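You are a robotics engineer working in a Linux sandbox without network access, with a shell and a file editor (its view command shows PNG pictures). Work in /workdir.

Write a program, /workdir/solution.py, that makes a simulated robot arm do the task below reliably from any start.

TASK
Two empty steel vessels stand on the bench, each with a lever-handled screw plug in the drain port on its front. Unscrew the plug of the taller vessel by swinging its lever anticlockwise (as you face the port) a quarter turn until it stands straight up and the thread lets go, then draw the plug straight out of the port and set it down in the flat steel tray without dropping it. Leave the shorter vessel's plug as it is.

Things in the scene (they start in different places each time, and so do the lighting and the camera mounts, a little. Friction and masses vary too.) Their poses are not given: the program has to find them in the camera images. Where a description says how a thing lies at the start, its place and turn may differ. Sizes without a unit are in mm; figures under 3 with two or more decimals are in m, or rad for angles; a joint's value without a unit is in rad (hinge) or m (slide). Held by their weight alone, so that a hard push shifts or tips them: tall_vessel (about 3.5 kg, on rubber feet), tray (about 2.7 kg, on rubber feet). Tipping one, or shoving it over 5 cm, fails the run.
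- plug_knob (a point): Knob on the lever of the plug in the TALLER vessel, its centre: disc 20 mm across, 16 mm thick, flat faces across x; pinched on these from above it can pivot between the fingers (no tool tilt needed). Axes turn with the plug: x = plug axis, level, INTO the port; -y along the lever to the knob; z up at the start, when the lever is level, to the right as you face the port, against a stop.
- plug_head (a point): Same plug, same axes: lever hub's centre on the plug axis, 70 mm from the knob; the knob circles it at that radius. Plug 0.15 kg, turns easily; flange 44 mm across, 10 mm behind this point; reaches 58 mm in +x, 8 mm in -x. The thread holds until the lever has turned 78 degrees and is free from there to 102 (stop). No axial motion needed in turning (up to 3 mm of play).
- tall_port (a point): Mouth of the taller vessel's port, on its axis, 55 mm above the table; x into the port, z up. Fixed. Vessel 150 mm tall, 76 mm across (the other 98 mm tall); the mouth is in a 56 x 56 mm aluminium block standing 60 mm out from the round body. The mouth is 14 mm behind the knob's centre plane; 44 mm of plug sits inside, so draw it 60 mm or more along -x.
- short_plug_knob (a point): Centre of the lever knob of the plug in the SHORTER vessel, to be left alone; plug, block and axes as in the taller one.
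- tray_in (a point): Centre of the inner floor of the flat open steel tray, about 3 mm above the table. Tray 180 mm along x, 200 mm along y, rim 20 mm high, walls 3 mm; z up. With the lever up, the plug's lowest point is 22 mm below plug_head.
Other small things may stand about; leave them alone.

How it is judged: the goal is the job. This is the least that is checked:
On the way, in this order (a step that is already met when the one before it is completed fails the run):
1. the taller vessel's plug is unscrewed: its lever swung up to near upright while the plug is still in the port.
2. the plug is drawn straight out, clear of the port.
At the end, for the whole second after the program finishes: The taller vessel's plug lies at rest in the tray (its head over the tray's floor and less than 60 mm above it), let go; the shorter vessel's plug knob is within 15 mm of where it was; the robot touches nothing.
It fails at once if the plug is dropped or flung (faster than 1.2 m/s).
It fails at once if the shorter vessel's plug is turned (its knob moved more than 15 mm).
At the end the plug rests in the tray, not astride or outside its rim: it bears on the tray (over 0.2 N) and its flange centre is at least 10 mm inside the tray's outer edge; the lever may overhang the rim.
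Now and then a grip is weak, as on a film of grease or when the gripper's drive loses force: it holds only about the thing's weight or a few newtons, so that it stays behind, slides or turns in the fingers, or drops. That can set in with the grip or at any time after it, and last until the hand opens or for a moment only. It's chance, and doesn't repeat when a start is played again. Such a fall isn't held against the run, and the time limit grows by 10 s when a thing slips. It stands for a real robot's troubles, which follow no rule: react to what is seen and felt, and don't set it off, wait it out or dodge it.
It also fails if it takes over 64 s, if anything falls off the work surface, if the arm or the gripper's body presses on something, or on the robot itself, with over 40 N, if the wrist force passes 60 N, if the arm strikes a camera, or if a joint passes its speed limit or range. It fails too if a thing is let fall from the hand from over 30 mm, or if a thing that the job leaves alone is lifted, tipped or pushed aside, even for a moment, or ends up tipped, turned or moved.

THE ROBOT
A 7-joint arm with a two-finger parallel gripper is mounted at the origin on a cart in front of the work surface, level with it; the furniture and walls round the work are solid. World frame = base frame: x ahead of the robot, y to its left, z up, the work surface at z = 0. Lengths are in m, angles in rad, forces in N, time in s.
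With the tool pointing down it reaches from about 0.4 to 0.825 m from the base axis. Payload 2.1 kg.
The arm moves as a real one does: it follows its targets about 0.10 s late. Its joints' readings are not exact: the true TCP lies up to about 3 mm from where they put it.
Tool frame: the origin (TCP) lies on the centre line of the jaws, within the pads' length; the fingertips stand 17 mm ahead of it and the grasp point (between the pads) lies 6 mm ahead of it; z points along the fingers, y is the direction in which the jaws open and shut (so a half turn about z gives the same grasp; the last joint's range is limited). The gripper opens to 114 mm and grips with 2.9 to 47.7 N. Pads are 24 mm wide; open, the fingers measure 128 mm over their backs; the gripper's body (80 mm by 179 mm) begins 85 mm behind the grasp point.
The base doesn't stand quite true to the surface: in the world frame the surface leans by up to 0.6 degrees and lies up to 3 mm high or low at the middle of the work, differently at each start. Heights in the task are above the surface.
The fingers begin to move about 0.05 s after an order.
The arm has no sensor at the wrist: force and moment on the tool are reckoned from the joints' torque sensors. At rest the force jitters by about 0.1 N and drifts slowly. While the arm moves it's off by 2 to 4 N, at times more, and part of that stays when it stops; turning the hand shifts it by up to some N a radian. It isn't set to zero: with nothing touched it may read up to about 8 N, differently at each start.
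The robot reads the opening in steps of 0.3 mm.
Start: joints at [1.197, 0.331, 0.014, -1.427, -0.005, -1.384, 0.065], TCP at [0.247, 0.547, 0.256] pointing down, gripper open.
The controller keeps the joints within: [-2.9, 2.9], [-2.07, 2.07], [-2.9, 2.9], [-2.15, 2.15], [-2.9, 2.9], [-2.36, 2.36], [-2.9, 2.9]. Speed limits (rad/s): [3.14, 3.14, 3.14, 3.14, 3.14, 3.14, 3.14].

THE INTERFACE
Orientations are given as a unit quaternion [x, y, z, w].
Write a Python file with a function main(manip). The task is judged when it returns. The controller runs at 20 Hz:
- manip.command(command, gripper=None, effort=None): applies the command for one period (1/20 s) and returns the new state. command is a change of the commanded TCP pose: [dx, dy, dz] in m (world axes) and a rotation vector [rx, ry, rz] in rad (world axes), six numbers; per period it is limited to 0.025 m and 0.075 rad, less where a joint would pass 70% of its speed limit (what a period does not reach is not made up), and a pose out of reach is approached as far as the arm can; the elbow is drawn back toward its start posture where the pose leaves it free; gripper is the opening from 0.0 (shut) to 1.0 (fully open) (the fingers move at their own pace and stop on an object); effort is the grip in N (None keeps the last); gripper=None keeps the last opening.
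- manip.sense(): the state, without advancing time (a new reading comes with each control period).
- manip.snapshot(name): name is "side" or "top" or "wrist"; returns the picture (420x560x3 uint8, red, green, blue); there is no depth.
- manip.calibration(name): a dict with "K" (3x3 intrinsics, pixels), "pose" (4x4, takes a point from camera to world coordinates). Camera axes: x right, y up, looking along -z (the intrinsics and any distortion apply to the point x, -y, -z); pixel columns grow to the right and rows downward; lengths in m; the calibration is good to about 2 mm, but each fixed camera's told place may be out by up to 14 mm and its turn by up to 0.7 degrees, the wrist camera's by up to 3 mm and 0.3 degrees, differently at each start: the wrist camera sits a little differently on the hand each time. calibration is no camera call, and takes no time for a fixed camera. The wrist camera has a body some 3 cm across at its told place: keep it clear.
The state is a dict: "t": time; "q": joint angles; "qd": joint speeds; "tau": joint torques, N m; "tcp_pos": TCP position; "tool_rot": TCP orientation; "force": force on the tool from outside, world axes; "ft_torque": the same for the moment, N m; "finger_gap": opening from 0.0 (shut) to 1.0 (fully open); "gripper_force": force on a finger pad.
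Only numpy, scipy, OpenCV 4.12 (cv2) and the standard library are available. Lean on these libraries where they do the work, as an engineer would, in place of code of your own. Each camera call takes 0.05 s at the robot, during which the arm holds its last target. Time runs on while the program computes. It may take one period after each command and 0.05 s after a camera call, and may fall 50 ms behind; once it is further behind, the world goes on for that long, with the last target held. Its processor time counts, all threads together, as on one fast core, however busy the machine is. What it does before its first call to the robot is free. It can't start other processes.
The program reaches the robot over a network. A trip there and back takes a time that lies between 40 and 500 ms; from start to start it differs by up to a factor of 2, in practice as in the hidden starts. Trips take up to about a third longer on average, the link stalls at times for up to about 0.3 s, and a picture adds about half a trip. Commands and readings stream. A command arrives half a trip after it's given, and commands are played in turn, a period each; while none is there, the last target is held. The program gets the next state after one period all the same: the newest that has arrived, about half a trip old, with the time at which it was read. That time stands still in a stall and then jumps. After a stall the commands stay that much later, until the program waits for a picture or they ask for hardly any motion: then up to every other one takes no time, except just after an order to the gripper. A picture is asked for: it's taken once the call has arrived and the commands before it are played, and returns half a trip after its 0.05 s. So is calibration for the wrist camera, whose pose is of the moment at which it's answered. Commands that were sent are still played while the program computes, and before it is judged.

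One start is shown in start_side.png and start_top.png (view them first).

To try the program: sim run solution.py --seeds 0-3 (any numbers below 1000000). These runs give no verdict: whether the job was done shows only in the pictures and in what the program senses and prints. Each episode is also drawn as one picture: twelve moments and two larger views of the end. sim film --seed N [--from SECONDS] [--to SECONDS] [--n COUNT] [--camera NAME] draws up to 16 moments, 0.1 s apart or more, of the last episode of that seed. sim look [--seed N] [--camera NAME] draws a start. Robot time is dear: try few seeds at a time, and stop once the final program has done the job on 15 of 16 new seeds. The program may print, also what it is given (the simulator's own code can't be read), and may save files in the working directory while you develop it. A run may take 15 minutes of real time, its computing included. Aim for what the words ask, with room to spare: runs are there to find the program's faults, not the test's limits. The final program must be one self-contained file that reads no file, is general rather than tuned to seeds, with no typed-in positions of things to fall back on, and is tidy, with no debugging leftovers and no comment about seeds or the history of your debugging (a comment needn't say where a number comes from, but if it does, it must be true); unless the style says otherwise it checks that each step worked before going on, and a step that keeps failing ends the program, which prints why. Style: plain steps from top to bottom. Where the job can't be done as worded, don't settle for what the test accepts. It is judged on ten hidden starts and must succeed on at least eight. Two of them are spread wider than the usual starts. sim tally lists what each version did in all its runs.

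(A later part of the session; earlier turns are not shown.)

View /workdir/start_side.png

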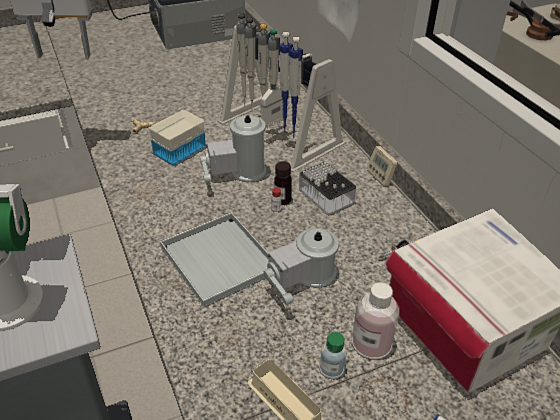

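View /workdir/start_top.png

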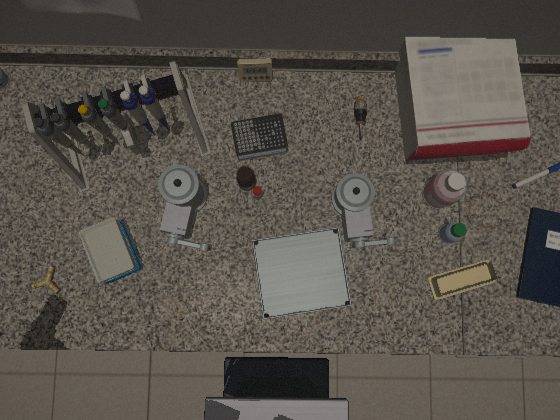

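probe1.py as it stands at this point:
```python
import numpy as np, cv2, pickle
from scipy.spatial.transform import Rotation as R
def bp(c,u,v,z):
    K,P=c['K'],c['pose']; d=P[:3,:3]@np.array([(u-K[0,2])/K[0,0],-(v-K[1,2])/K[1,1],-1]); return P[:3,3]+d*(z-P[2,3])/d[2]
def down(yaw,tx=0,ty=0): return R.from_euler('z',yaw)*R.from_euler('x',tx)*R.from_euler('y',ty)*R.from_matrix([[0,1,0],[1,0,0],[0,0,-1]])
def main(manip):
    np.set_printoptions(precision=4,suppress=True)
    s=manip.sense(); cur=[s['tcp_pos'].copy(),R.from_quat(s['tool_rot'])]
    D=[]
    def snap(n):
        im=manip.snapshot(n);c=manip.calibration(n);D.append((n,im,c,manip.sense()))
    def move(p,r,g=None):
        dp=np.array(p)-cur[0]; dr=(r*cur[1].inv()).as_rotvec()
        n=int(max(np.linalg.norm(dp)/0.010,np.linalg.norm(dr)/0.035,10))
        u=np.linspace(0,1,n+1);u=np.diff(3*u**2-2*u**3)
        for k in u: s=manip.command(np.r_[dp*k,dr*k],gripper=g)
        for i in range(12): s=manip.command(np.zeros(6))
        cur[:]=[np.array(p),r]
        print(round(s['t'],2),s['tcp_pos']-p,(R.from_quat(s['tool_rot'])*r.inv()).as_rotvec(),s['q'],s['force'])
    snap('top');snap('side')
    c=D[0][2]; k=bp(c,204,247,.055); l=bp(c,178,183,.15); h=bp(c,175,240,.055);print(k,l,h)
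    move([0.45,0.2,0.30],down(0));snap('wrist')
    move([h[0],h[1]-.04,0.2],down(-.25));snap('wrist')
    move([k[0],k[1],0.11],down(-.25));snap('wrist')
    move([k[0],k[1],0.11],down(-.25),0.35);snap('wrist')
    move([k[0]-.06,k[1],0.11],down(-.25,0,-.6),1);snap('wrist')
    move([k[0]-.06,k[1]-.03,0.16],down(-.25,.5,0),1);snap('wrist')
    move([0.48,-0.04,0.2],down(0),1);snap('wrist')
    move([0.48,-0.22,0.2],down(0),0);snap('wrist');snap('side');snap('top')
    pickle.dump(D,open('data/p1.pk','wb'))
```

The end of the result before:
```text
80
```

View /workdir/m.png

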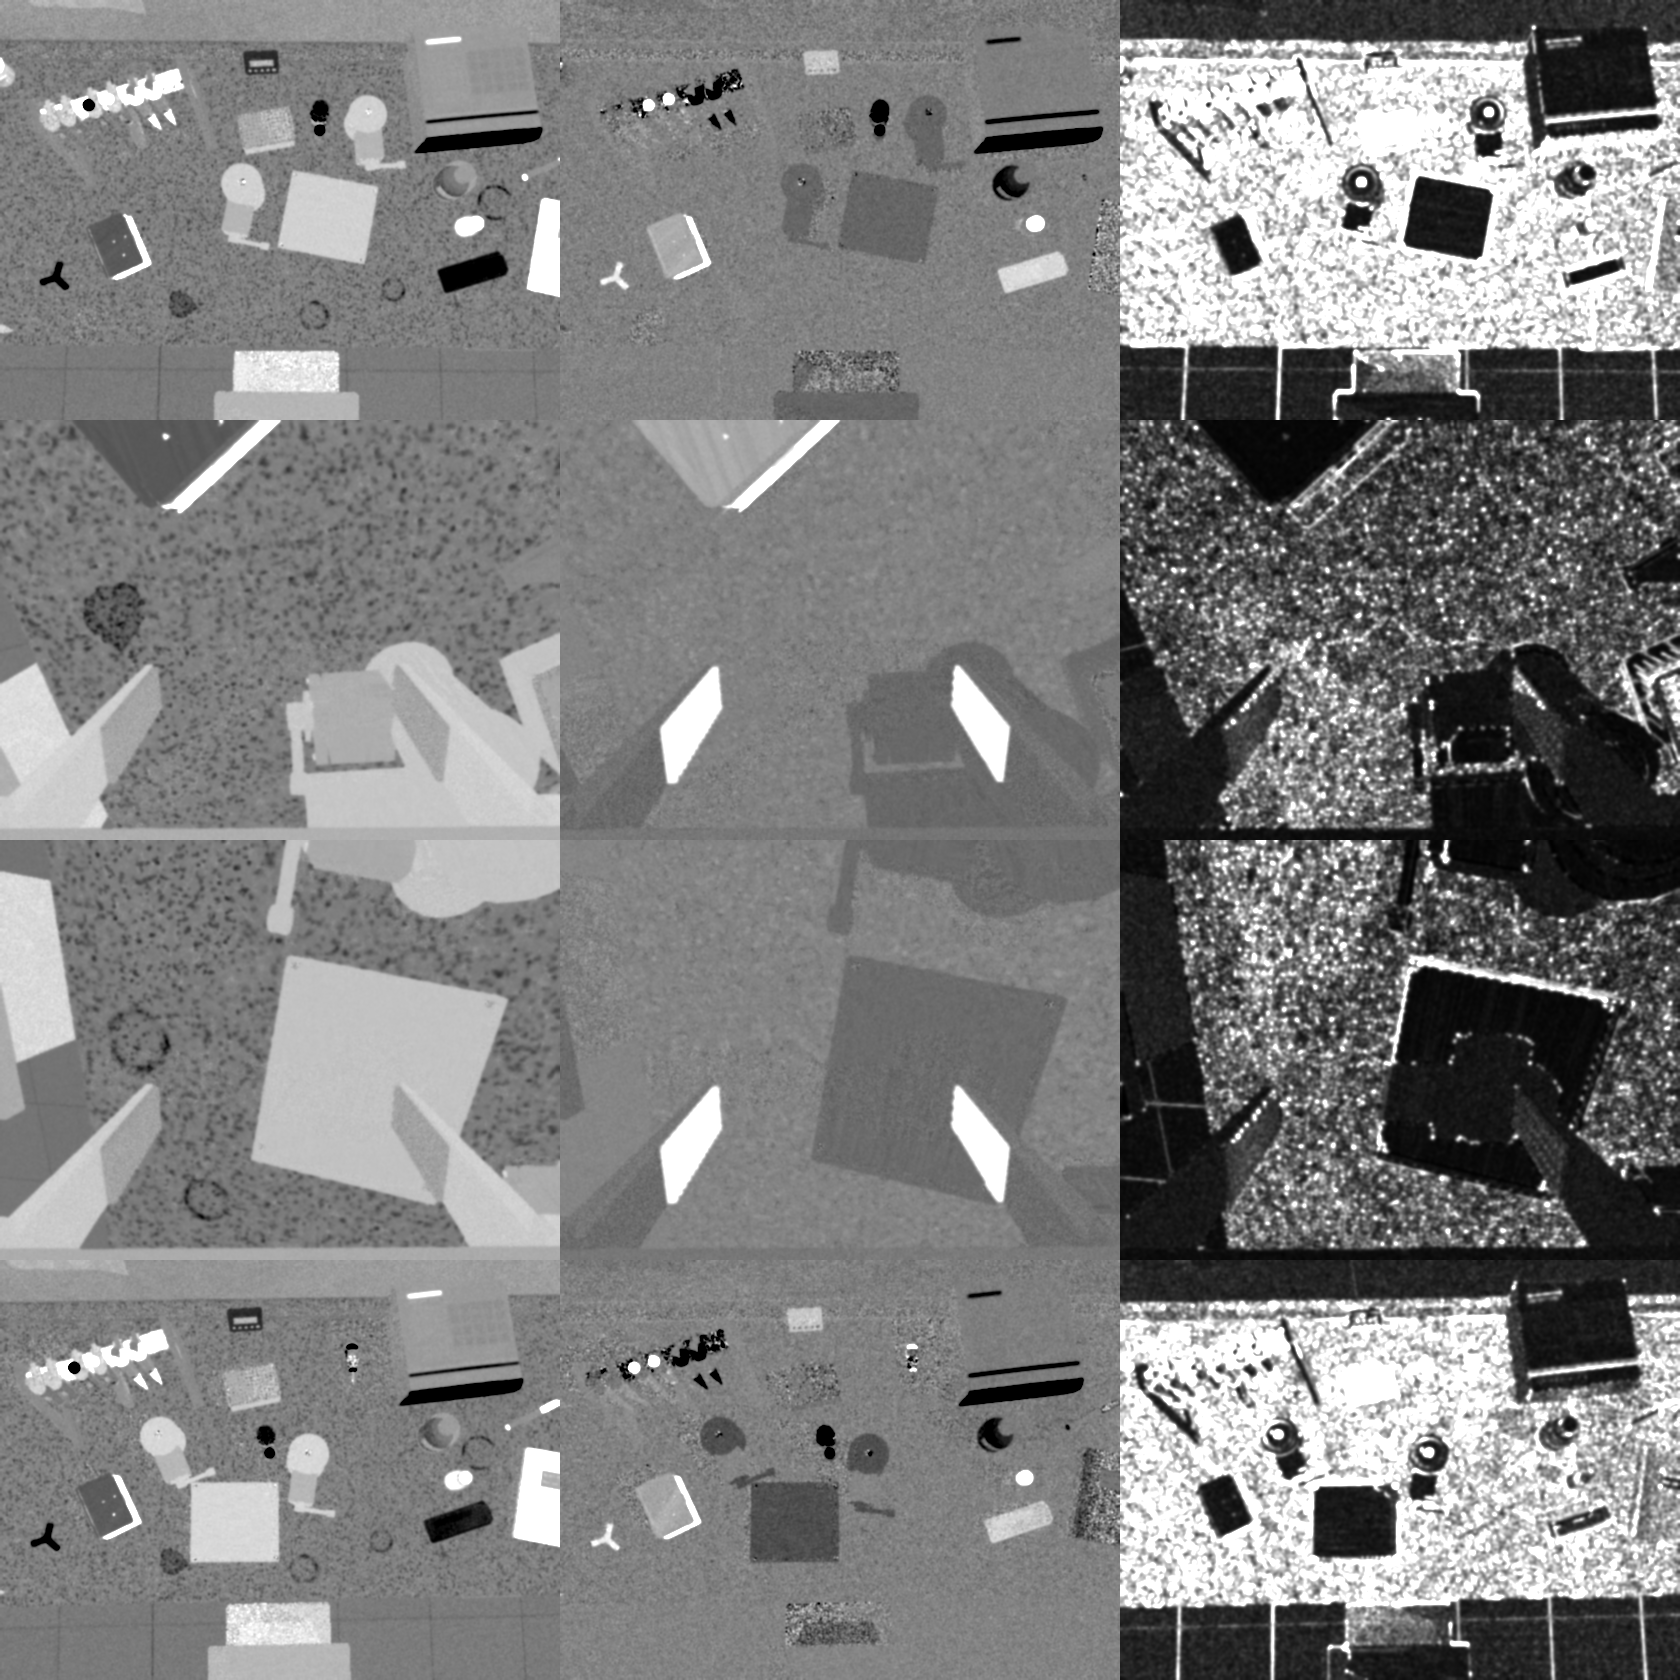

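```bash
cd /workdir; python3 -c "
import pickle,cv2,numpy as np
T=[]
for s in range(20,60):
  im=cv2.imread(f'looks/top_{s}.png')[...,::-1]
  f=np.log(im.astype('f4')+4)
  c=cv2.GaussianBlur(f[...,2]-f[...,0],(0,0),.8)[70:330,120:450]
  T.append(cv2.resize((c-np.median(c))*600+80,None,fx=.75,fy=.75,interpolation=cv2.INTER_AREA))
cv2.imwrite('m.png',np.clip(np.vstack([np.hstack(T[i:i+8]) for i in range(0,40,8)]),0,255).astype('u1'))"
```

View /workdir/m.png

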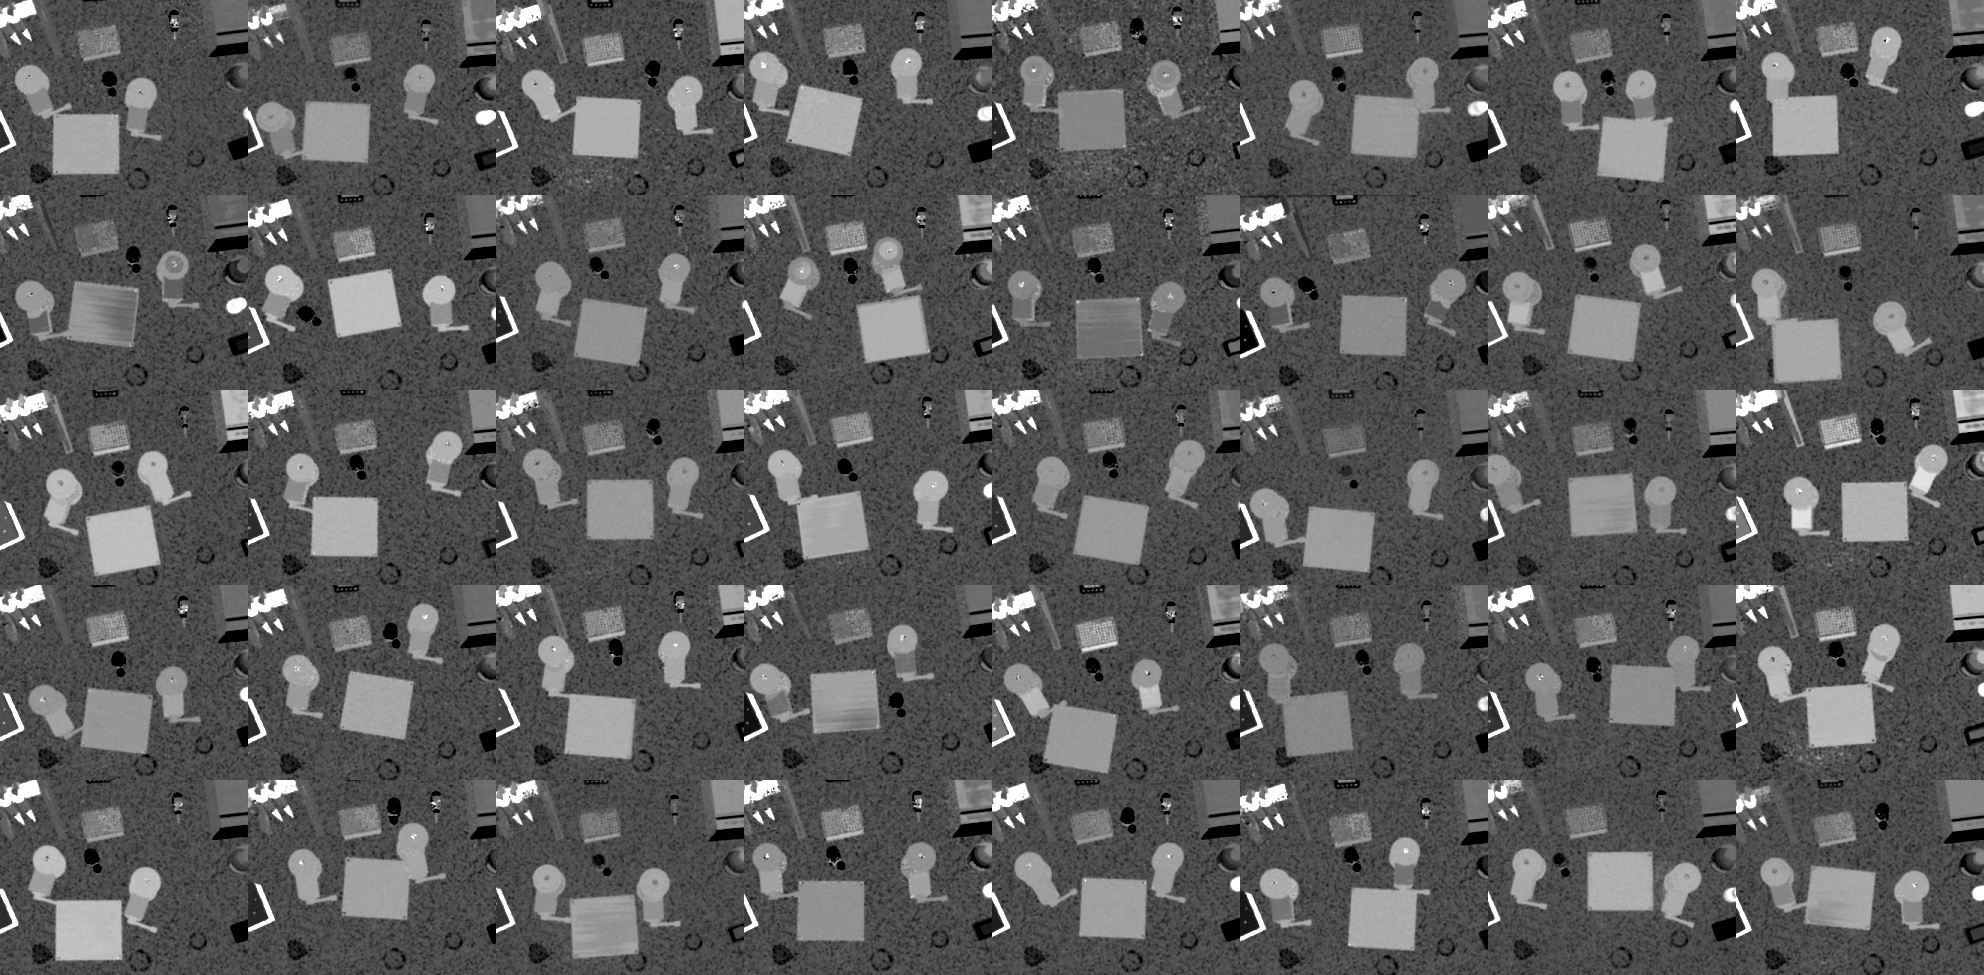

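```bash
cd /workdir; cat > vis.py <<'E'
import cv2
import numpy as np
from scipy.optimize import differential_evolution
from scipy.spatial.transform import Rotation

cv2.setNumThreads(1)
MM = 1e-3

def pose(xyz=(0, 0, 0), yaw=0.0, pitch=0.0, roll=0.0):
    T = np.eye(4)
    T[:3, :3] = Rotation.from_euler("ZYX", [yaw, pitch, roll]).as_matrix()
    T[:3, 3] = xyz
    return T

def apply(T, points):
    return np.asarray(points) @ T[:3, :3].T + T[:3, 3]

def yaw_of(T):
    return np.arctan2(T[1, 0], T[0, 0])

class Box:
    def __init__(self, x, y, z):
        self.lo, self.hi = np.array([x, y, z]).T * MM
    def contains(self, p):
        return ((p > self.lo + 0.3 * MM) & (p < self.hi - 0.3 * MM)).all(-1)
    def curves(self, eye, step):
        corner = np.array([self.lo, self.hi])
        for axis in range(3):
            for i in (0, 1):
                for j in (0, 1):
                    a = corner[np.roll([0, i, j], axis), [0, 1, 2]]
                    b = corner[np.roll([1, i, j], axis), [0, 1, 2]]
                    yield line(a, b, step)

class Cylinder:
    def __init__(self, axis, span, radius, centre=(0, 0, 0)):
        self.w, self.u, self.v = np.roll(np.eye(3), -axis, 0)
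        self.span, self.radius, self.centre = np.array(span) * MM, radius * MM, np.array(centre) * MM
    def contains(self, p):
        p = p - self.centre
        along = p @ self.w
        return ((along > self.span[0] + 0.3 * MM) & (along < self.span[1] - 0.3 * MM)
                & (np.hypot(p @ self.u, p @ self.v) < self.radius - 0.3 * MM))
    def rim(self, angle, along):
        return (self.centre + along * self.w + self.radius * (np.multiply.outer(np.cos(angle), self.u) + np.multiply.outer(np.sin(angle), self.v)))
    def curves(self, eye, step):
        for along in self.span:
            yield self.rim(np.linspace(0, 2 * np.pi, int(2 * np.pi * self.radius / step) + 2), along)
        eu, ev = (eye - self.centre) @ self.u, (eye - self.centre) @ self.v
        half = np.arccos(min(1.0, self.radius / np.hypot(eu, ev)))
        for angle in np.arctan2(ev, eu) + np.array([-half, half]):
            yield line(self.rim(angle, self.span[0]), self.rim(angle, self.span[1]), step)

def line(a, b, step):
    return np.linspace(a, b, int(np.linalg.norm(b - a) / step) + 2)

PLUG = [Cylinder(0, (-8, 8), 12), Cylinder(0, (-8, 8), 10, (0, -70, 0)), Box((-5, 5), (-65, 0), (-5, 5)),
        Cylinder(0, (7, 13), 22), Cylinder(0, (13, 58), 12)]
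def vessel(height):
    top = height - 55
    c = (112, 0, 0)
    return [Box((14, 90), (-28, 28), (-28, 28)), Cylinder(2, (-52, top), 38, c), Cylinder(2, (top-6, top), 42, c), Cylinder(2, (-53, -47), 43, c)]
TRAY = [Box((-90,90),(-100,100),(-3,17))]

class View:
    def __init__(self, image, K, camera):
        self.image, self.K, self.camera = image, K, camera
        log = np.log(image.astype(np.float32) + 4)
        self.light = log.mean(2)
        blue = log[..., 2] - log[..., 0]
        self.steel = None
        b = cv2.GaussianBlur(blue, (0, 0), 1.0)
        self.blue = blue - np.percentile(b, 35)
        self.cache={}
        self.blind = np.zeros(image.shape[:2], np.uint8)

    def project(self, points):
        p = (points - self.camera[:3, 3]) @ self.camera[:3, :3]
        return (p[..., :2] * [self.K[0, 0], -self.K[1, 1]] / -p[..., 2:] + self.K[:2, 2])

    def ray(self, pixel, z):
        d = self.camera[:3, :3] @ (np.linalg.solve(self.K, [*pixel, 1.0]) * [1, -1, -1])
        return self.camera[:3, 3] + d * (z - self.camera[2, 3]) / d[2]

    def gradients(self, blur):
        if blur not in self.cache:
            steel = np.clip((cv2.GaussianBlur(self.blue, (0, 0), 1.0) - 0.02) / 0.04, 0, 1)
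            out = []
            for channel, weight in ((np.clip(self.blue,-.05,.2), 7.0), (self.light, 2.0 * steel)):
                for dx in (1, 0):
                    g = cv2.Sobel(cv2.GaussianBlur(channel,(0,0),0.7), cv2.CV_32F, dx, 1 - dx) * weight / 4
                    out.append(g)
            # structure tensor, saturated
            xx, xy, yy = out[0]**2 + out[2]**2, out[0]*out[1] + out[2]*out[3], out[1]**2 + out[3]**2
            m = np.sqrt(xx + yy) + 1e-6
            k = 1 / (m * (m + 0.35)) * (self.blind == 0)
            field = np.dstack([(xx - yy) * k, 2 * xy * k]).astype(np.float32)
            self.cache[blur] = cv2.GaussianBlur(field, (0, 0), blur)
        return self.cache[blur]

def outline(view, parts, T, step, hiders=()):
    """Visible edge points of parts at pose T, in their own frame, with tangents."""
    eye = apply(np.linalg.inv(T), view.camera[:3, 3])
    curves = [c for part in parts for c in part.curves(eye, step)]
    points = np.vstack([(c[1:] + c[:-1]) / 2 for c in curves])
    tangents = np.vstack([np.diff(c, axis=0) for c in curves])
    to_eye = (eye - points) / np.linalg.norm(eye - points, axis=1, keepdims=True)
    sight = points[:, None] + to_eye[:, None] * np.r_[0.001,0.002,np.geomspace(0.003, 0.16, 22)][:, None]
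    hidden = np.any([part.contains(sight) for part in parts], axis=(0, 2))
    for others, frame in hiders:
        local = apply(np.linalg.inv(frame) @ T, sight)
        hidden |= np.any([part.contains(local) for part in others], axis=(0, 2))
    return points[~hidden], tangents[~hidden]

def edge_score(view, points, tangents, rot, shift, blur):
    """rot (S,3,3), shift (S,3) -> (S,)"""
    world = points @ rot.transpose(0, 2, 1) + shift[:, None]
    uv = view.project(world)
    d = view.project(world + tangents @ rot.transpose(0, 2, 1)) - uv
    g = cv2.remap(view.gradients(blur), uv.astype(np.float32), None, cv2.INTER_LINEAR)
    dx, dy = d[..., 0], d[..., 1]
    length = np.hypot(dx, dy) + 1e-9
    return ((g[..., 0] * (dy * dy - dx * dx) - g[..., 1] * 2 * dx * dy) / length).sum(1), length.sum(1)

def fit(views, parts, T, reach, blur, step=4 * MM, hiders=(), rounds=25):
    """reach: +-(x,y,z,rx,ry,rz) in own frame"""
    reach = np.array(reach, float)
    free = np.flatnonzero(reach)
    edges = [outline(view, parts, T, step, hiders) for view in views]
    def moved(x):
        d = np.zeros((x.shape[1], 6))
        d[:, free] = x.T
        return T[:3, :3] @ Rotation.from_rotvec(d[:, 3:]).as_matrix(), apply(T, d[:, :3])
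    def cost(x):
        rot, shift = moved(x)
        s, n = np.sum([edge_score(v, *e, rot, shift, blur) for v, e in zip(views, edges)], axis=0)
        return -s / n
    best = differential_evolution(cost, np.c_[-reach[free], reach[free]], vectorized=True, updating="deferred", maxiter=rounds, popsize=12, tol=1e-3, polish=False, rng=0, x0=np.zeros(len(free)))
    rot, shift = moved(best.x[:, None])
    out = np.eye(4)
    out[:3, :3], out[:3, 3] = rot[0], shift[0]
    return out, -best.fun

def find_lids(top):
    L = cv2.GaussianBlur(top.light, (0, 0), 0.7)
    yy, xx = np.mgrid[-20:21, -20:21]
    r = np.hypot(xx, yy)
    mean = lambda im, mask: cv2.filter2D(im, -1, (mask / mask.sum()).astype(np.float32))
    ring = (r > 6.5) & (r < 11)
    dark = mean(L, ring) - mean(L, r < 2.6)
    spread = np.sqrt(np.maximum(mean(L * L, ring) - mean(L, ring) ** 2, 0))
    steel = mean(np.clip(cv2.GaussianBlur(top.blue,(0,0),1) / 0.05, -1, 1), (r > 6) & (r < 17))
    score = dark - 3 * spread + steel
    out=[]
    for _ in range(3):
        _, s, _, at = cv2.minMaxLoc(score)
        out.append((at,s)); cv2.circle(score, at, 30, -9, -1)
    return out
E
cat > dev.py <<'E'
from vis import *
import pickle
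np.set_printoptions(precision=4,suppress=True,linewidth=160)
def draw(view,items,k=3,crop=None,hiders=()):
    im=cv2.resize(view.image[...,::-1],None,fx=k,fy=k,interpolation=cv2.INTER_CUBIC)
    al=[]
    for parts,T in items:
        p,t=outline(view,parts,T,2*MM,hiders); uv=view.project(apply(T,p)); al.append(uv)
        for q in uv: cv2.circle(im,tuple(int(v) for v in np.round((q+.5)*k-.5)),1,(0,0,255),-1)
    if crop:
        al=np.vstack(al);c=(al.min(0)+al.max(0))/2*k
        im=cv2.getRectSubPix(im,crop,(float(c[0]),float(c[1])))
    return im
def grid(ims,n,f='m.png'):
    ims=list(ims)
    while len(ims)%n: ims.append(ims[0]*0)
    cv2.imwrite(f,np.vstack([np.hstack(ims[i:i+n]) for i in range(0,len(ims),n)]))
E
cat > t1.py <<'E'
from dev import *
import time
D=pickle.load(open('data/p1.pk','rb'))
V=[View(d[1],d[2]['K'],d[2]['pose']) for d in D]
print(find_lids(V[0]))
for s in range(20,60):
    v=View(cv2.imread(f'looks/top_{s}.png')[...,::-1],V[0].K,V[0].camera); print(s,[(a,round(b,2)) for a,b in find_lids(v)])
c=V[0].ray((241,182),.165);print(c)
T=pose([c[0],c[1],.055],-.2)@pose([-.112,0,0])
M=PLUG+vessel(150)
W=[V[i] for i in (3,4,6,8)]
t=time.time()
T,s=fit(W,M,T,[.03,.03,0,0,0,.2],5);print(T,s,time.time()-t)
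T,s=fit(W,M,T,[.006,.006,.006,0,0,.05],1.5);print(T,s,time.time()-t)
T,s=fit(W,M,T,[.002,.002,.003,0,0,.02],.7);print(T,s,time.time()-t)
grid([draw(w,[(M,T)],3,(840,630)) for w in W],2)
E
python3 t1.py
```

View /workdir/m.png

```text
[((241, 182), 2.8075995445251465), ((368, 112), 2.723977565765381), ((300, 419), 1.005601167678833)]
20 [((157, 174), 2.61), ((308, 192), 2.61), ((413, 35), 1.0)]
21 [((350, 173), 2.29), ((149, 225), 1.98), ((424, 69), 1.02)]
22 [((172, 181), 2.99), ((376, 190), 2.95), ((230, 202), 1.11)]
23 [((339, 151), 2.65), ((146, 157), 2.37), ((422, 58), 1.01)]
24 [((176, 162), 2.98), ((351, 169), 2.93), ((214, 268), 1.13)]
25 [((204, 196), 2.05), ((366, 164), 2.0), ((424, 57), 1.01)]
26 [((226, 183), 2.21), ((324, 181), 2.18), ((423, 58), 1.01)]
27 [((320, 123), 3.1), ((172, 157), 3.02), ((201, 214), 1.05)]
28 [((160, 203), 2.99), ((352, 162), 2.88), ((222, 188), 1.15)]
29 [((377, 195), 3.02), ((161, 181), 3.0), ((429, 64), 1.0)]
30 [((360, 165), 3.0), ((191, 177), 2.33), ((273, 419), 1.04)]
31 [((197, 170), 2.97), ((312, 144), 2.97), ((287, 419), 1.13)]
32 [((357, 204), 3.09), ((159, 188), 3.07), ((314, 209), 1.33)]
33 [((401, 187), 3.13), ((164, 198), 2.92), ((338, 209), 1.13)]
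34 [((330, 153), 2.11), ((158, 191), 2.11), ((265, 419), 1.13)]
35 [((159, 186), 2.03), ((327, 231), 2.02), ((427, 57), 1.01)]
36 [((200, 194), 2.37), ((324, 169), 2.29), ((426, 43), 1.02)]
37 [((387, 142), 2.83), ((189, 172), 2.77), ((218, 234), 1.17)]
38 [((175, 167), 2.46), ((371, 178), 2.24), ((427, 42), 1.04)]
39 [((170, 167), 2.98), ((372, 196), 2.83), ((290, 419), 1.07)]
40 [((198, 176), 2.38), ((384, 155), 2.2), ((440, 59), 1.01)]
41 [((153, 220), 2.69), ((367, 180), 1.94), ((428, 65), 1.01)]
42 [((128, 174), 2.3), ((351, 203), 2.12), ((423, 49), 1.03)]
43 [((383, 160), 2.75), ((203, 205), 2.66), ((284, 419), 1.17)]
44 [((350, 197), 2.93), ((177, 223), 2.9), ((240, 211), 1.18)]
45 [((356, 111), 2.85), ((186, 181), 2.34), ((258, 189), 1.08)]
46 [((195, 156), 2.95), ((360, 148), 2.95), ((428, 28), 1.02)]
47 [((147, 194), 3.14), ((332, 140), 3.01), ((430, 44), 1.03)]
48 [((154, 194), 3.04), ((327, 187), 2.94), ((85, 0), 1.04)]
49 [((164, 166), 2.32), ((347, 165), 2.22), ((437, 62), 1.02)]
50 [((189, 192), 3.05), ((383, 155), 2.93), ((366, 183), 1.08)]
51 [((168, 169), 2.91), ((319, 140), 2.78), ((297, 205), 1.07)]
52 [((182, 175), 2.78), ((315, 205), 2.71), ((423, 56), 1.01)]
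53 [((340, 145), 2.99), ((191, 179), 2.8), ((438, 54), 1.01)]
54 [((187, 201), 2.09), ((331, 206), 2.0), ((419, 43), 1.02)]
55 [((356, 171), 3.09), ((150, 172), 2.96), ((418, 52), 1.01)]
56 [((169, 185), 2.84), ((357, 171), 2.79), ((243, 203), 1.03)]
57 [((166, 206), 2.88), ((340, 163), 2.8), ((434, 63), 1.02)]
58 [((385, 199), 2.09), ((171, 179), 2.05), ((418, 55), 1.01)]
59 [((358, 210), 2.72), ((171, 191), 2.08), ((294, 419), 1.13)]
[0.6031 0.0946 0.165 ]
[[ 0.9812  0.1932  0.      0.4885]
 [-0.1932  0.9812  0.      0.1173]
 [ 0.      0.      1.      0.055 ]
 [ 0.      0.      0.      1.    ]] 0.07752068610051345 0.3838839530944824
[[ 0.9803  0.1974  0.      0.4887]
 [-0.1974  0.9803  0.      0.1184]
 [ 0.      0.      1.      0.0561]
 [ 0.      0.      0.      1.    ]] 0.13010801178140569 0.7599005699157715
[[ 0.9813  0.1925  0.      0.489 ]
 [-0.1925  0.9813  0.      0.1181]
 [ 0.      0.      1.      0.0561]
 [ 0.      0.      0.      1.    ]] 0.1452142615873374 1.1423358917236328
```

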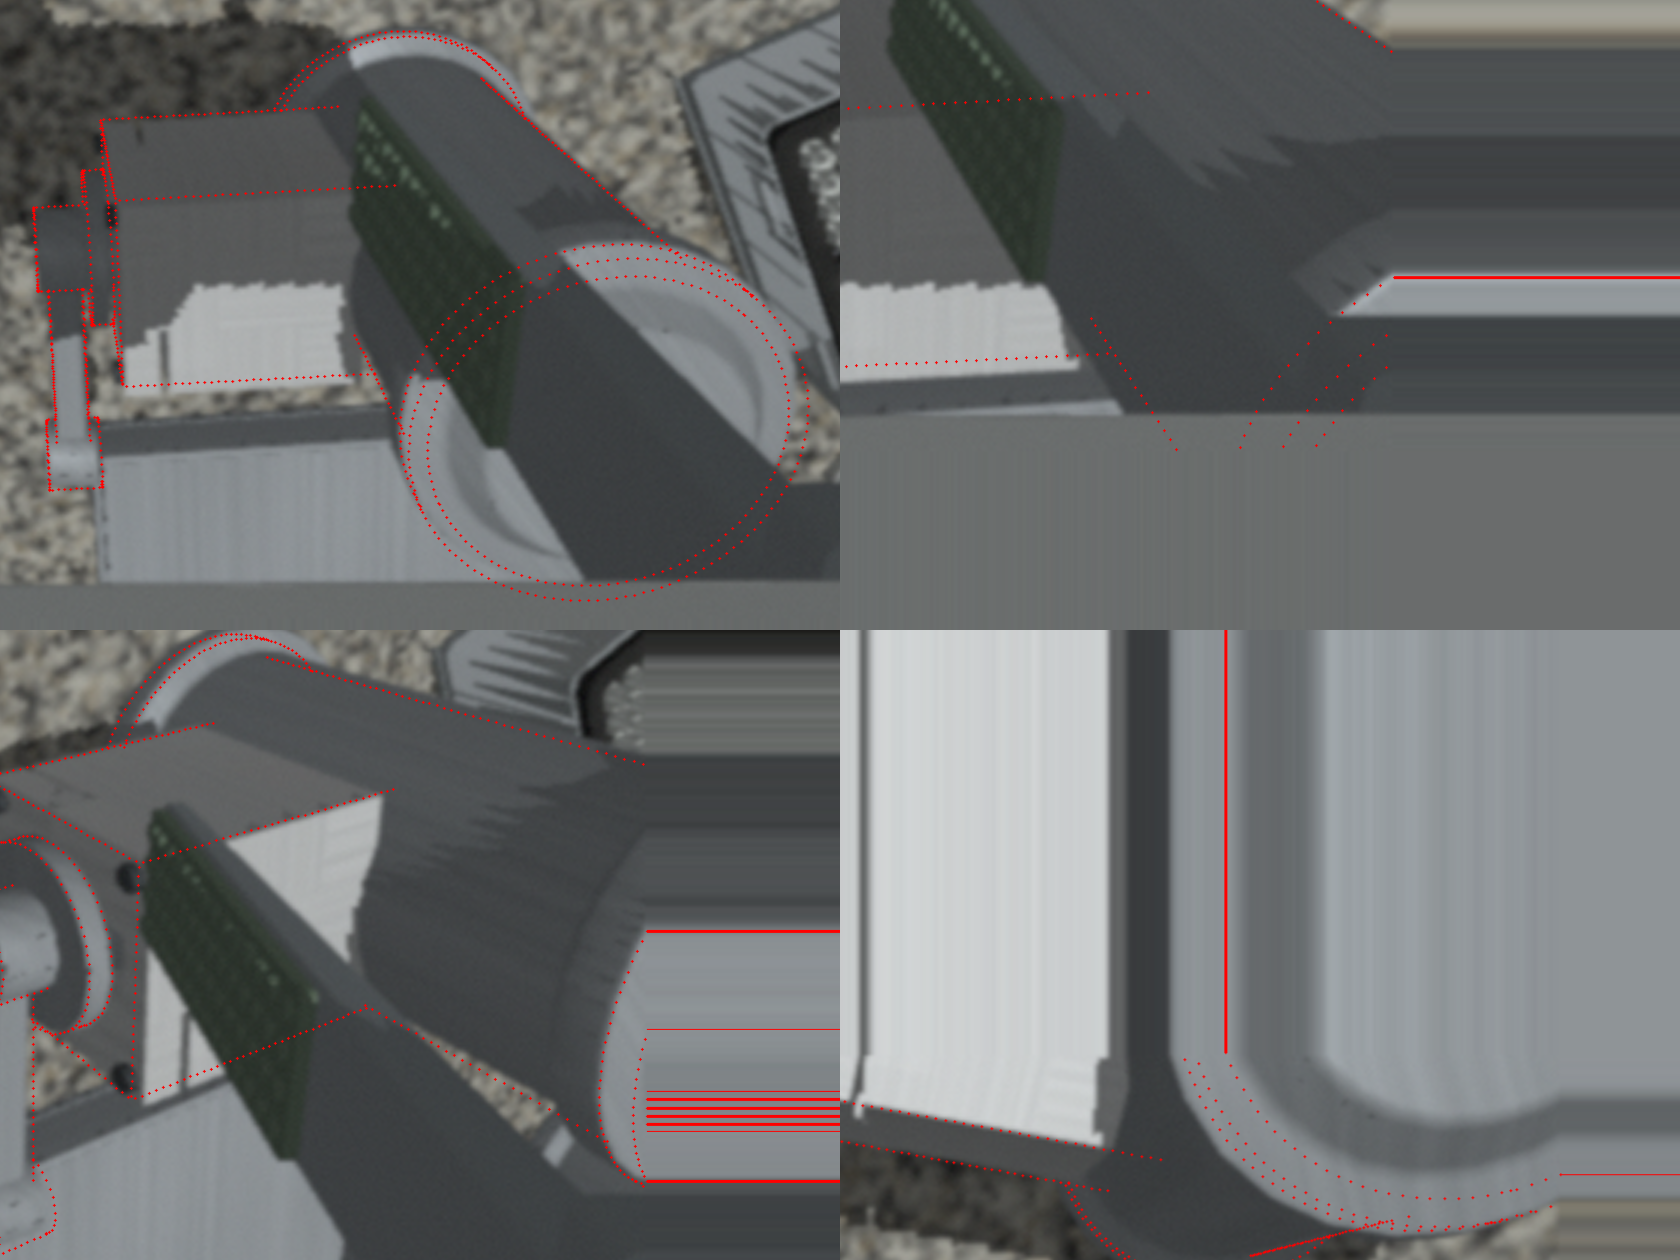

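```bash
cd /workdir; cat >> vis.py <<'E'

def rough_vessel(top, lid, height):
    centre = top.ray(lid, (height + 18) * MM)
    parts = PLUG + vessel(height)
    fits = [fit([top], parts, pose([*centre[:2], 0.055], yaw) @ pose([-0.112, 0, 0]), [0.003, 0.025, 0, 0, 0, 0.2], 1.5, 6*MM, rounds=12) for yaw in np.radians([-44, -22, 0, 22, 44])]
    T = max(fits, key=lambda f: f[1])[0]
    return fit([top], parts, T, [0.004, 0.004, 0, 0, 0, 0.06], 0.6)

def rough_tray(top):
    cell = 0.004
    xs, ys = np.arange(0.25, 0.9, cell), np.arange(-0.45, 0.45, cell)
    ground = np.dstack([*np.meshgrid(xs, ys), np.full((len(ys), len(xs)), 0.01)])
    rough = cv2.GaussianBlur(np.abs(top.light - cv2.medianBlur(top.light, 5)), (0, 0), 1.5)
    like = np.clip(cv2.GaussianBlur(top.blue, (0, 0), 1) / 0.06, 0, 1) + np.clip(1.5 - 2*rough / np.median(rough), 0, 1)
    like = cv2.remap(like, top.project(ground).astype(np.float32), None, cv2.INTER_LINEAR)
    gx, gy = np.meshgrid(*[np.arange(-40, 41) * cell] * 2)
    found = []
    for yaw in np.radians(np.arange(-45, 46, 5)):
        out = np.maximum(abs(gx * np.cos(yaw) + gy * np.sin(yaw)) - 0.09, abs(gy * np.cos(yaw) - gx * np.sin(yaw)) - 0.1)
        inside, around = out < 0, (out > 0) & (out < 0.02)
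        _, score, _, (i, j) = cv2.minMaxLoc(cv2.filter2D(like, -1, inside / inside.sum() - around / around.sum()))
        found.append((score, xs[i], ys[j], yaw))
    score, x, y, yaw = max(found)
    return fit([top], TRAY, pose([x, y, 0.003], yaw), [0.01, 0.01, 0, 0, 0, 0.08], 1.0)+(score,)
E
cat > t2.py <<'E'
from dev import *
import time
D=pickle.load(open('data/p1.pk','rb'))
K,P=D[0][2]['K'],D[0][2]['pose']
ims=[]
for s in range(20,60):
    t=time.time()
    v=View(cv2.imread(f'looks/top_{s}.png')[...,::-1],K,P)
    lids=[a for a,b in find_lids(v)[:2]]
    F=[[rough_vessel(v,l,h) for h in (150,98)] for l in lids]
    m=F[0][0][1]+F[1][1][1]-F[0][1][1]-F[1][0][1]
    i=0 if m>0 else 1
    tr=rough_tray(v)
    print(s,np.array([[f[1] for f in g] for g in F]).ravel(),round(m,3),'tall',F[i][0][0][:2,3],np.degrees(yaw_of(F[i][0][0])).round(),'tray',tr[0][:2,3],np.degrees(yaw_of(tr[0])).round(),np.round(tr[1:],2),round(time.time()-t,2))
    im=draw(v,[(PLUG+vessel(150),F[i][0][0]),(PLUG,F[1-i][1][0]),(TRAY,tr[0])],2)[160:680,220:880]
    ims.append(cv2.resize(im,None,fx=.5,fy=.5,interpolation=cv2.INTER_AREA))
grid(ims,6)
E
python3 t2.py
```

View /workdir/m.png

```text
20 [0.2583 0.4182 0.413  0.3938] -0.179 tall [ 0.4741 -0.0255] -10.0 tray [0.447  0.1211] 0.0 [0.54 1.53] 1.3
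21 [0.2892 0.4517 0.4265 0.3881] -0.201 tall [0.4096 0.2539] 16.0 tray [0.485  0.1145] -3.0 [0.44 1.6 ] 1.24
22 [0.2969 0.4945 0.4923 0.4722] -0.218 tall [ 0.4775 -0.1915] 4.0 tray [0.4987 0.0455] -4.0 [0.46 1.62] 1.2
23 [0.2807 0.461  0.4652 0.391 ] -0.254 tall [0.5502 0.3176] -11.0 tray [0.5202 0.1375] -13.0 [0.5  1.47] 1.12
24 [0.2717 0.4545 0.4632 0.4374] -0.209 tall [ 0.5261 -0.1685] 18.0 tray [0.5204 0.0789] 3.0 [0.47 1.51] 1.12
25 [0.4324 0.3784 0.2692 0.4062] 0.191 tall [0.4741 0.2127] -21.0 tray [ 0.5007 -0.0604] -4.0 [0.42 1.33] 1.16
26 [0.4762 0.4381 0.302  0.4202] 0.156 tall [0.4919 0.1227] 2.0 tray [ 0.4319 -0.057 ] -6.0 [0.44 1.41] 1.26
27 [0.4776 0.4174 0.3021 0.4475] 0.206 tall [ 0.6261 -0.0324] -20.0 tray [0.5042 0.1725] 2.0 [0.47 1.47] 1.24
28 [0.4905 0.4174 0.3    0.4537] 0.227 tall [0.4501 0.2455] 9.0 tray [0.5235 0.0683] -7.0 [0.49 1.46] 1.31
29 [0.3396 0.494  0.4889 0.4034] -0.24 tall [0.5048 0.3059] -24.0 tray [0.5573 0.0289] 10.0 [0.54 1.57] 1.28
30 [0.2954 0.4525 0.4499 0.3964] -0.211 tall [0.5087 0.2276] -15.0 tray [0.4689 0.0339] -9.0 [0.46 1.58] 1.53
31 [0.2974 0.4688 0.4545 0.4341] -0.192 tall [ 0.579  -0.0819] 16.0 tray [ 0.4786 -0.0706] 9.0 [0.5  1.61] 1.23
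32 [0.4073 0.4167 0.2466 0.4153] 0.159 tall [ 0.4518 -0.1114] -18.0 tray [0.4812 0.0271] 3.0 [0.37 1.49] 1.57
33 [0.4229 0.4099 0.266  0.4123] 0.159 tall [ 0.492  -0.1923] -25.0 tray [ 0.4887 -0.0231] -2.0 [0.42 1.59] 1.38
34 [0.3018 0.4624 0.4664 0.4015] -0.225 tall [0.4771 0.282 ] -8.0 tray [0.4804 0.0289] -8.0 [0.49 1.58] 1.38
35 [0.2801 0.4289 0.456  0.4467] -0.158 tall [ 0.4041 -0.1331] 28.0 tray [0.4121 0.1674] 4.0 [0.52 1.49] 1.17
36 [0.4999 0.4123 0.3537 0.4783] 0.212 tall [0.475 0.216] -20.0 tray [0.4275 0.0098] 10.0 [0.55 1.58] 1.2
37 [0.5006 0.4566 0.2744 0.4688] 0.238 tall [ 0.5795 -0.1822] -13.0 tray [0.4699 0.088 ] -1.0 [0.52 1.62] 1.25
38 [0.4782 0.3882 0.3009 0.45  ] 0.239 tall [0.5274 0.2101] 11.0 tray [0.5219 0.0053] 0.0 [0.52 1.64] 1.26
39 [0.2761 0.4627 0.4943 0.472 ] -0.209 tall [ 0.4642 -0.1651] -6.0 tray [0.4745 0.1147] 9.0 [0.5  1.56] 1.21
40 [0.3506 0.4401 0.4698 0.3936] -0.166 tall [ 0.5559 -0.1611] -22.0 tray [0.4592 0.0201] -10.0 [0.49 1.54] 1.24
41 [0.4795 0.4071 0.2787 0.4429] 0.237 tall [0.4156 0.2574] 11.0 tray [0.4316 0.0816] -6.0 [0.49 1.53] 1.15
42 [0.4756 0.3459 0.3612 0.4435] 0.212 tall [0.5163 0.2935] 19.0 tray [0.5359 0.0355] 4.0 [0.5  1.55] 1.53
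43 [0.3246 0.4962 0.4848 0.4575] -0.199 tall [0.4476 0.1749] -0.0 tray [ 0.5147 -0.0391] 1.0 [0.53 1.65] 2.11
44 [0.2979 0.4268 0.4424 0.3915] -0.18 tall [0.425  0.1707] 30.0 tray [0.4719 0.0273] -7.0 [0.48 1.53] 2.42
45 [0.2806 0.4455 0.4423 0.3218] -0.285 tall [0.4968 0.2301] -9.0 tray [ 0.5199 -0.0097] -10.0 [0.53 1.55] 2.21
46 [0.4807 0.4128 0.3233 0.4778] 0.222 tall [0.5497 0.2073] -8.0 tray [0.4555 0.0652] -5.0 [0.5  1.54] 2.37
47 [0.4849 0.3664 0.3053 0.4755] 0.289 tall [0.4751 0.2538] 18.0 tray [0.5319 0.0758] 4.0 [0.53 1.49] 2.4
48 [0.4558 0.41   0.2858 0.4512] 0.211 tall [0.4859 0.2196] 31.0 tray [0.4193 0.1132] -10.0 [0.44 1.61] 2.52
49 [0.4323 0.3873 0.2774 0.4087] 0.176 tall [0.5276 0.2572] -1.0 tray [0.4641 0.1472] 6.0 [0.41 1.48] 2.51
50 [0.4329 0.3906 0.2701 0.4327] 0.205 tall [0.4743 0.192 ] 6.0 tray [ 0.5502 -0.0888] -3.0 [0.44 1.46] 1.94
51 [0.2856 0.4741 0.4954 0.4115] -0.272 tall [ 0.5904 -0.0206] -23.0 tray [0.4885 0.0643] 4.0 [0.54 1.53] 2.27
52 [0.2574 0.4665 0.4598 0.4223] -0.247 tall [ 0.452  -0.0162] -20.0 tray [0.4288 0.1124] 0.0 [0.55 1.56] 2.37
53 [0.4595 0.4106 0.2927 0.4593] 0.215 tall [ 0.5731 -0.135 ] 11.0 tray [ 0.5561 -0.0071] -4.0 [0.49 1.4 ] 2.62
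54 [0.2817 0.4609 0.4456 0.4218] -0.203 tall [ 0.4433 -0.0937] 2.0 tray [0.4401 0.0541] 4.0 [0.43 1.53] 2.54
55 [0.4749 0.4295 0.2567 0.4605] 0.249 tall [ 0.5151 -0.1507] 4.0 tray [0.488 0.118] -1.0 [0.52 1.68] 2.12
56 [0.454  0.4152 0.2946 0.4364] 0.181 tall [0.5046 0.1889] 31.0 tray [0.4957 0.0143] -3.0 [0.48 1.6 ] 2.27
57 [0.4747 0.3808 0.2745 0.4137] 0.233 tall [0.4424 0.2396] 6.0 tray [ 0.463  -0.0506] -4.0 [0.49 1.48] 2.46
58 [0.4301 0.4151 0.2662 0.4422] 0.191 tall [ 0.4656 -0.1616] -20.0 tray [ 0.5779 -0.0193] 0.0 [0.5 1.5] 2.6
59 [0.4717 0.455  0.269  0.4455] 0.193 tall [ 0.4358 -0.1493] 2.0 tray [0.5279 0.0658] -6.0 [0.46 1.53] 2.28
```

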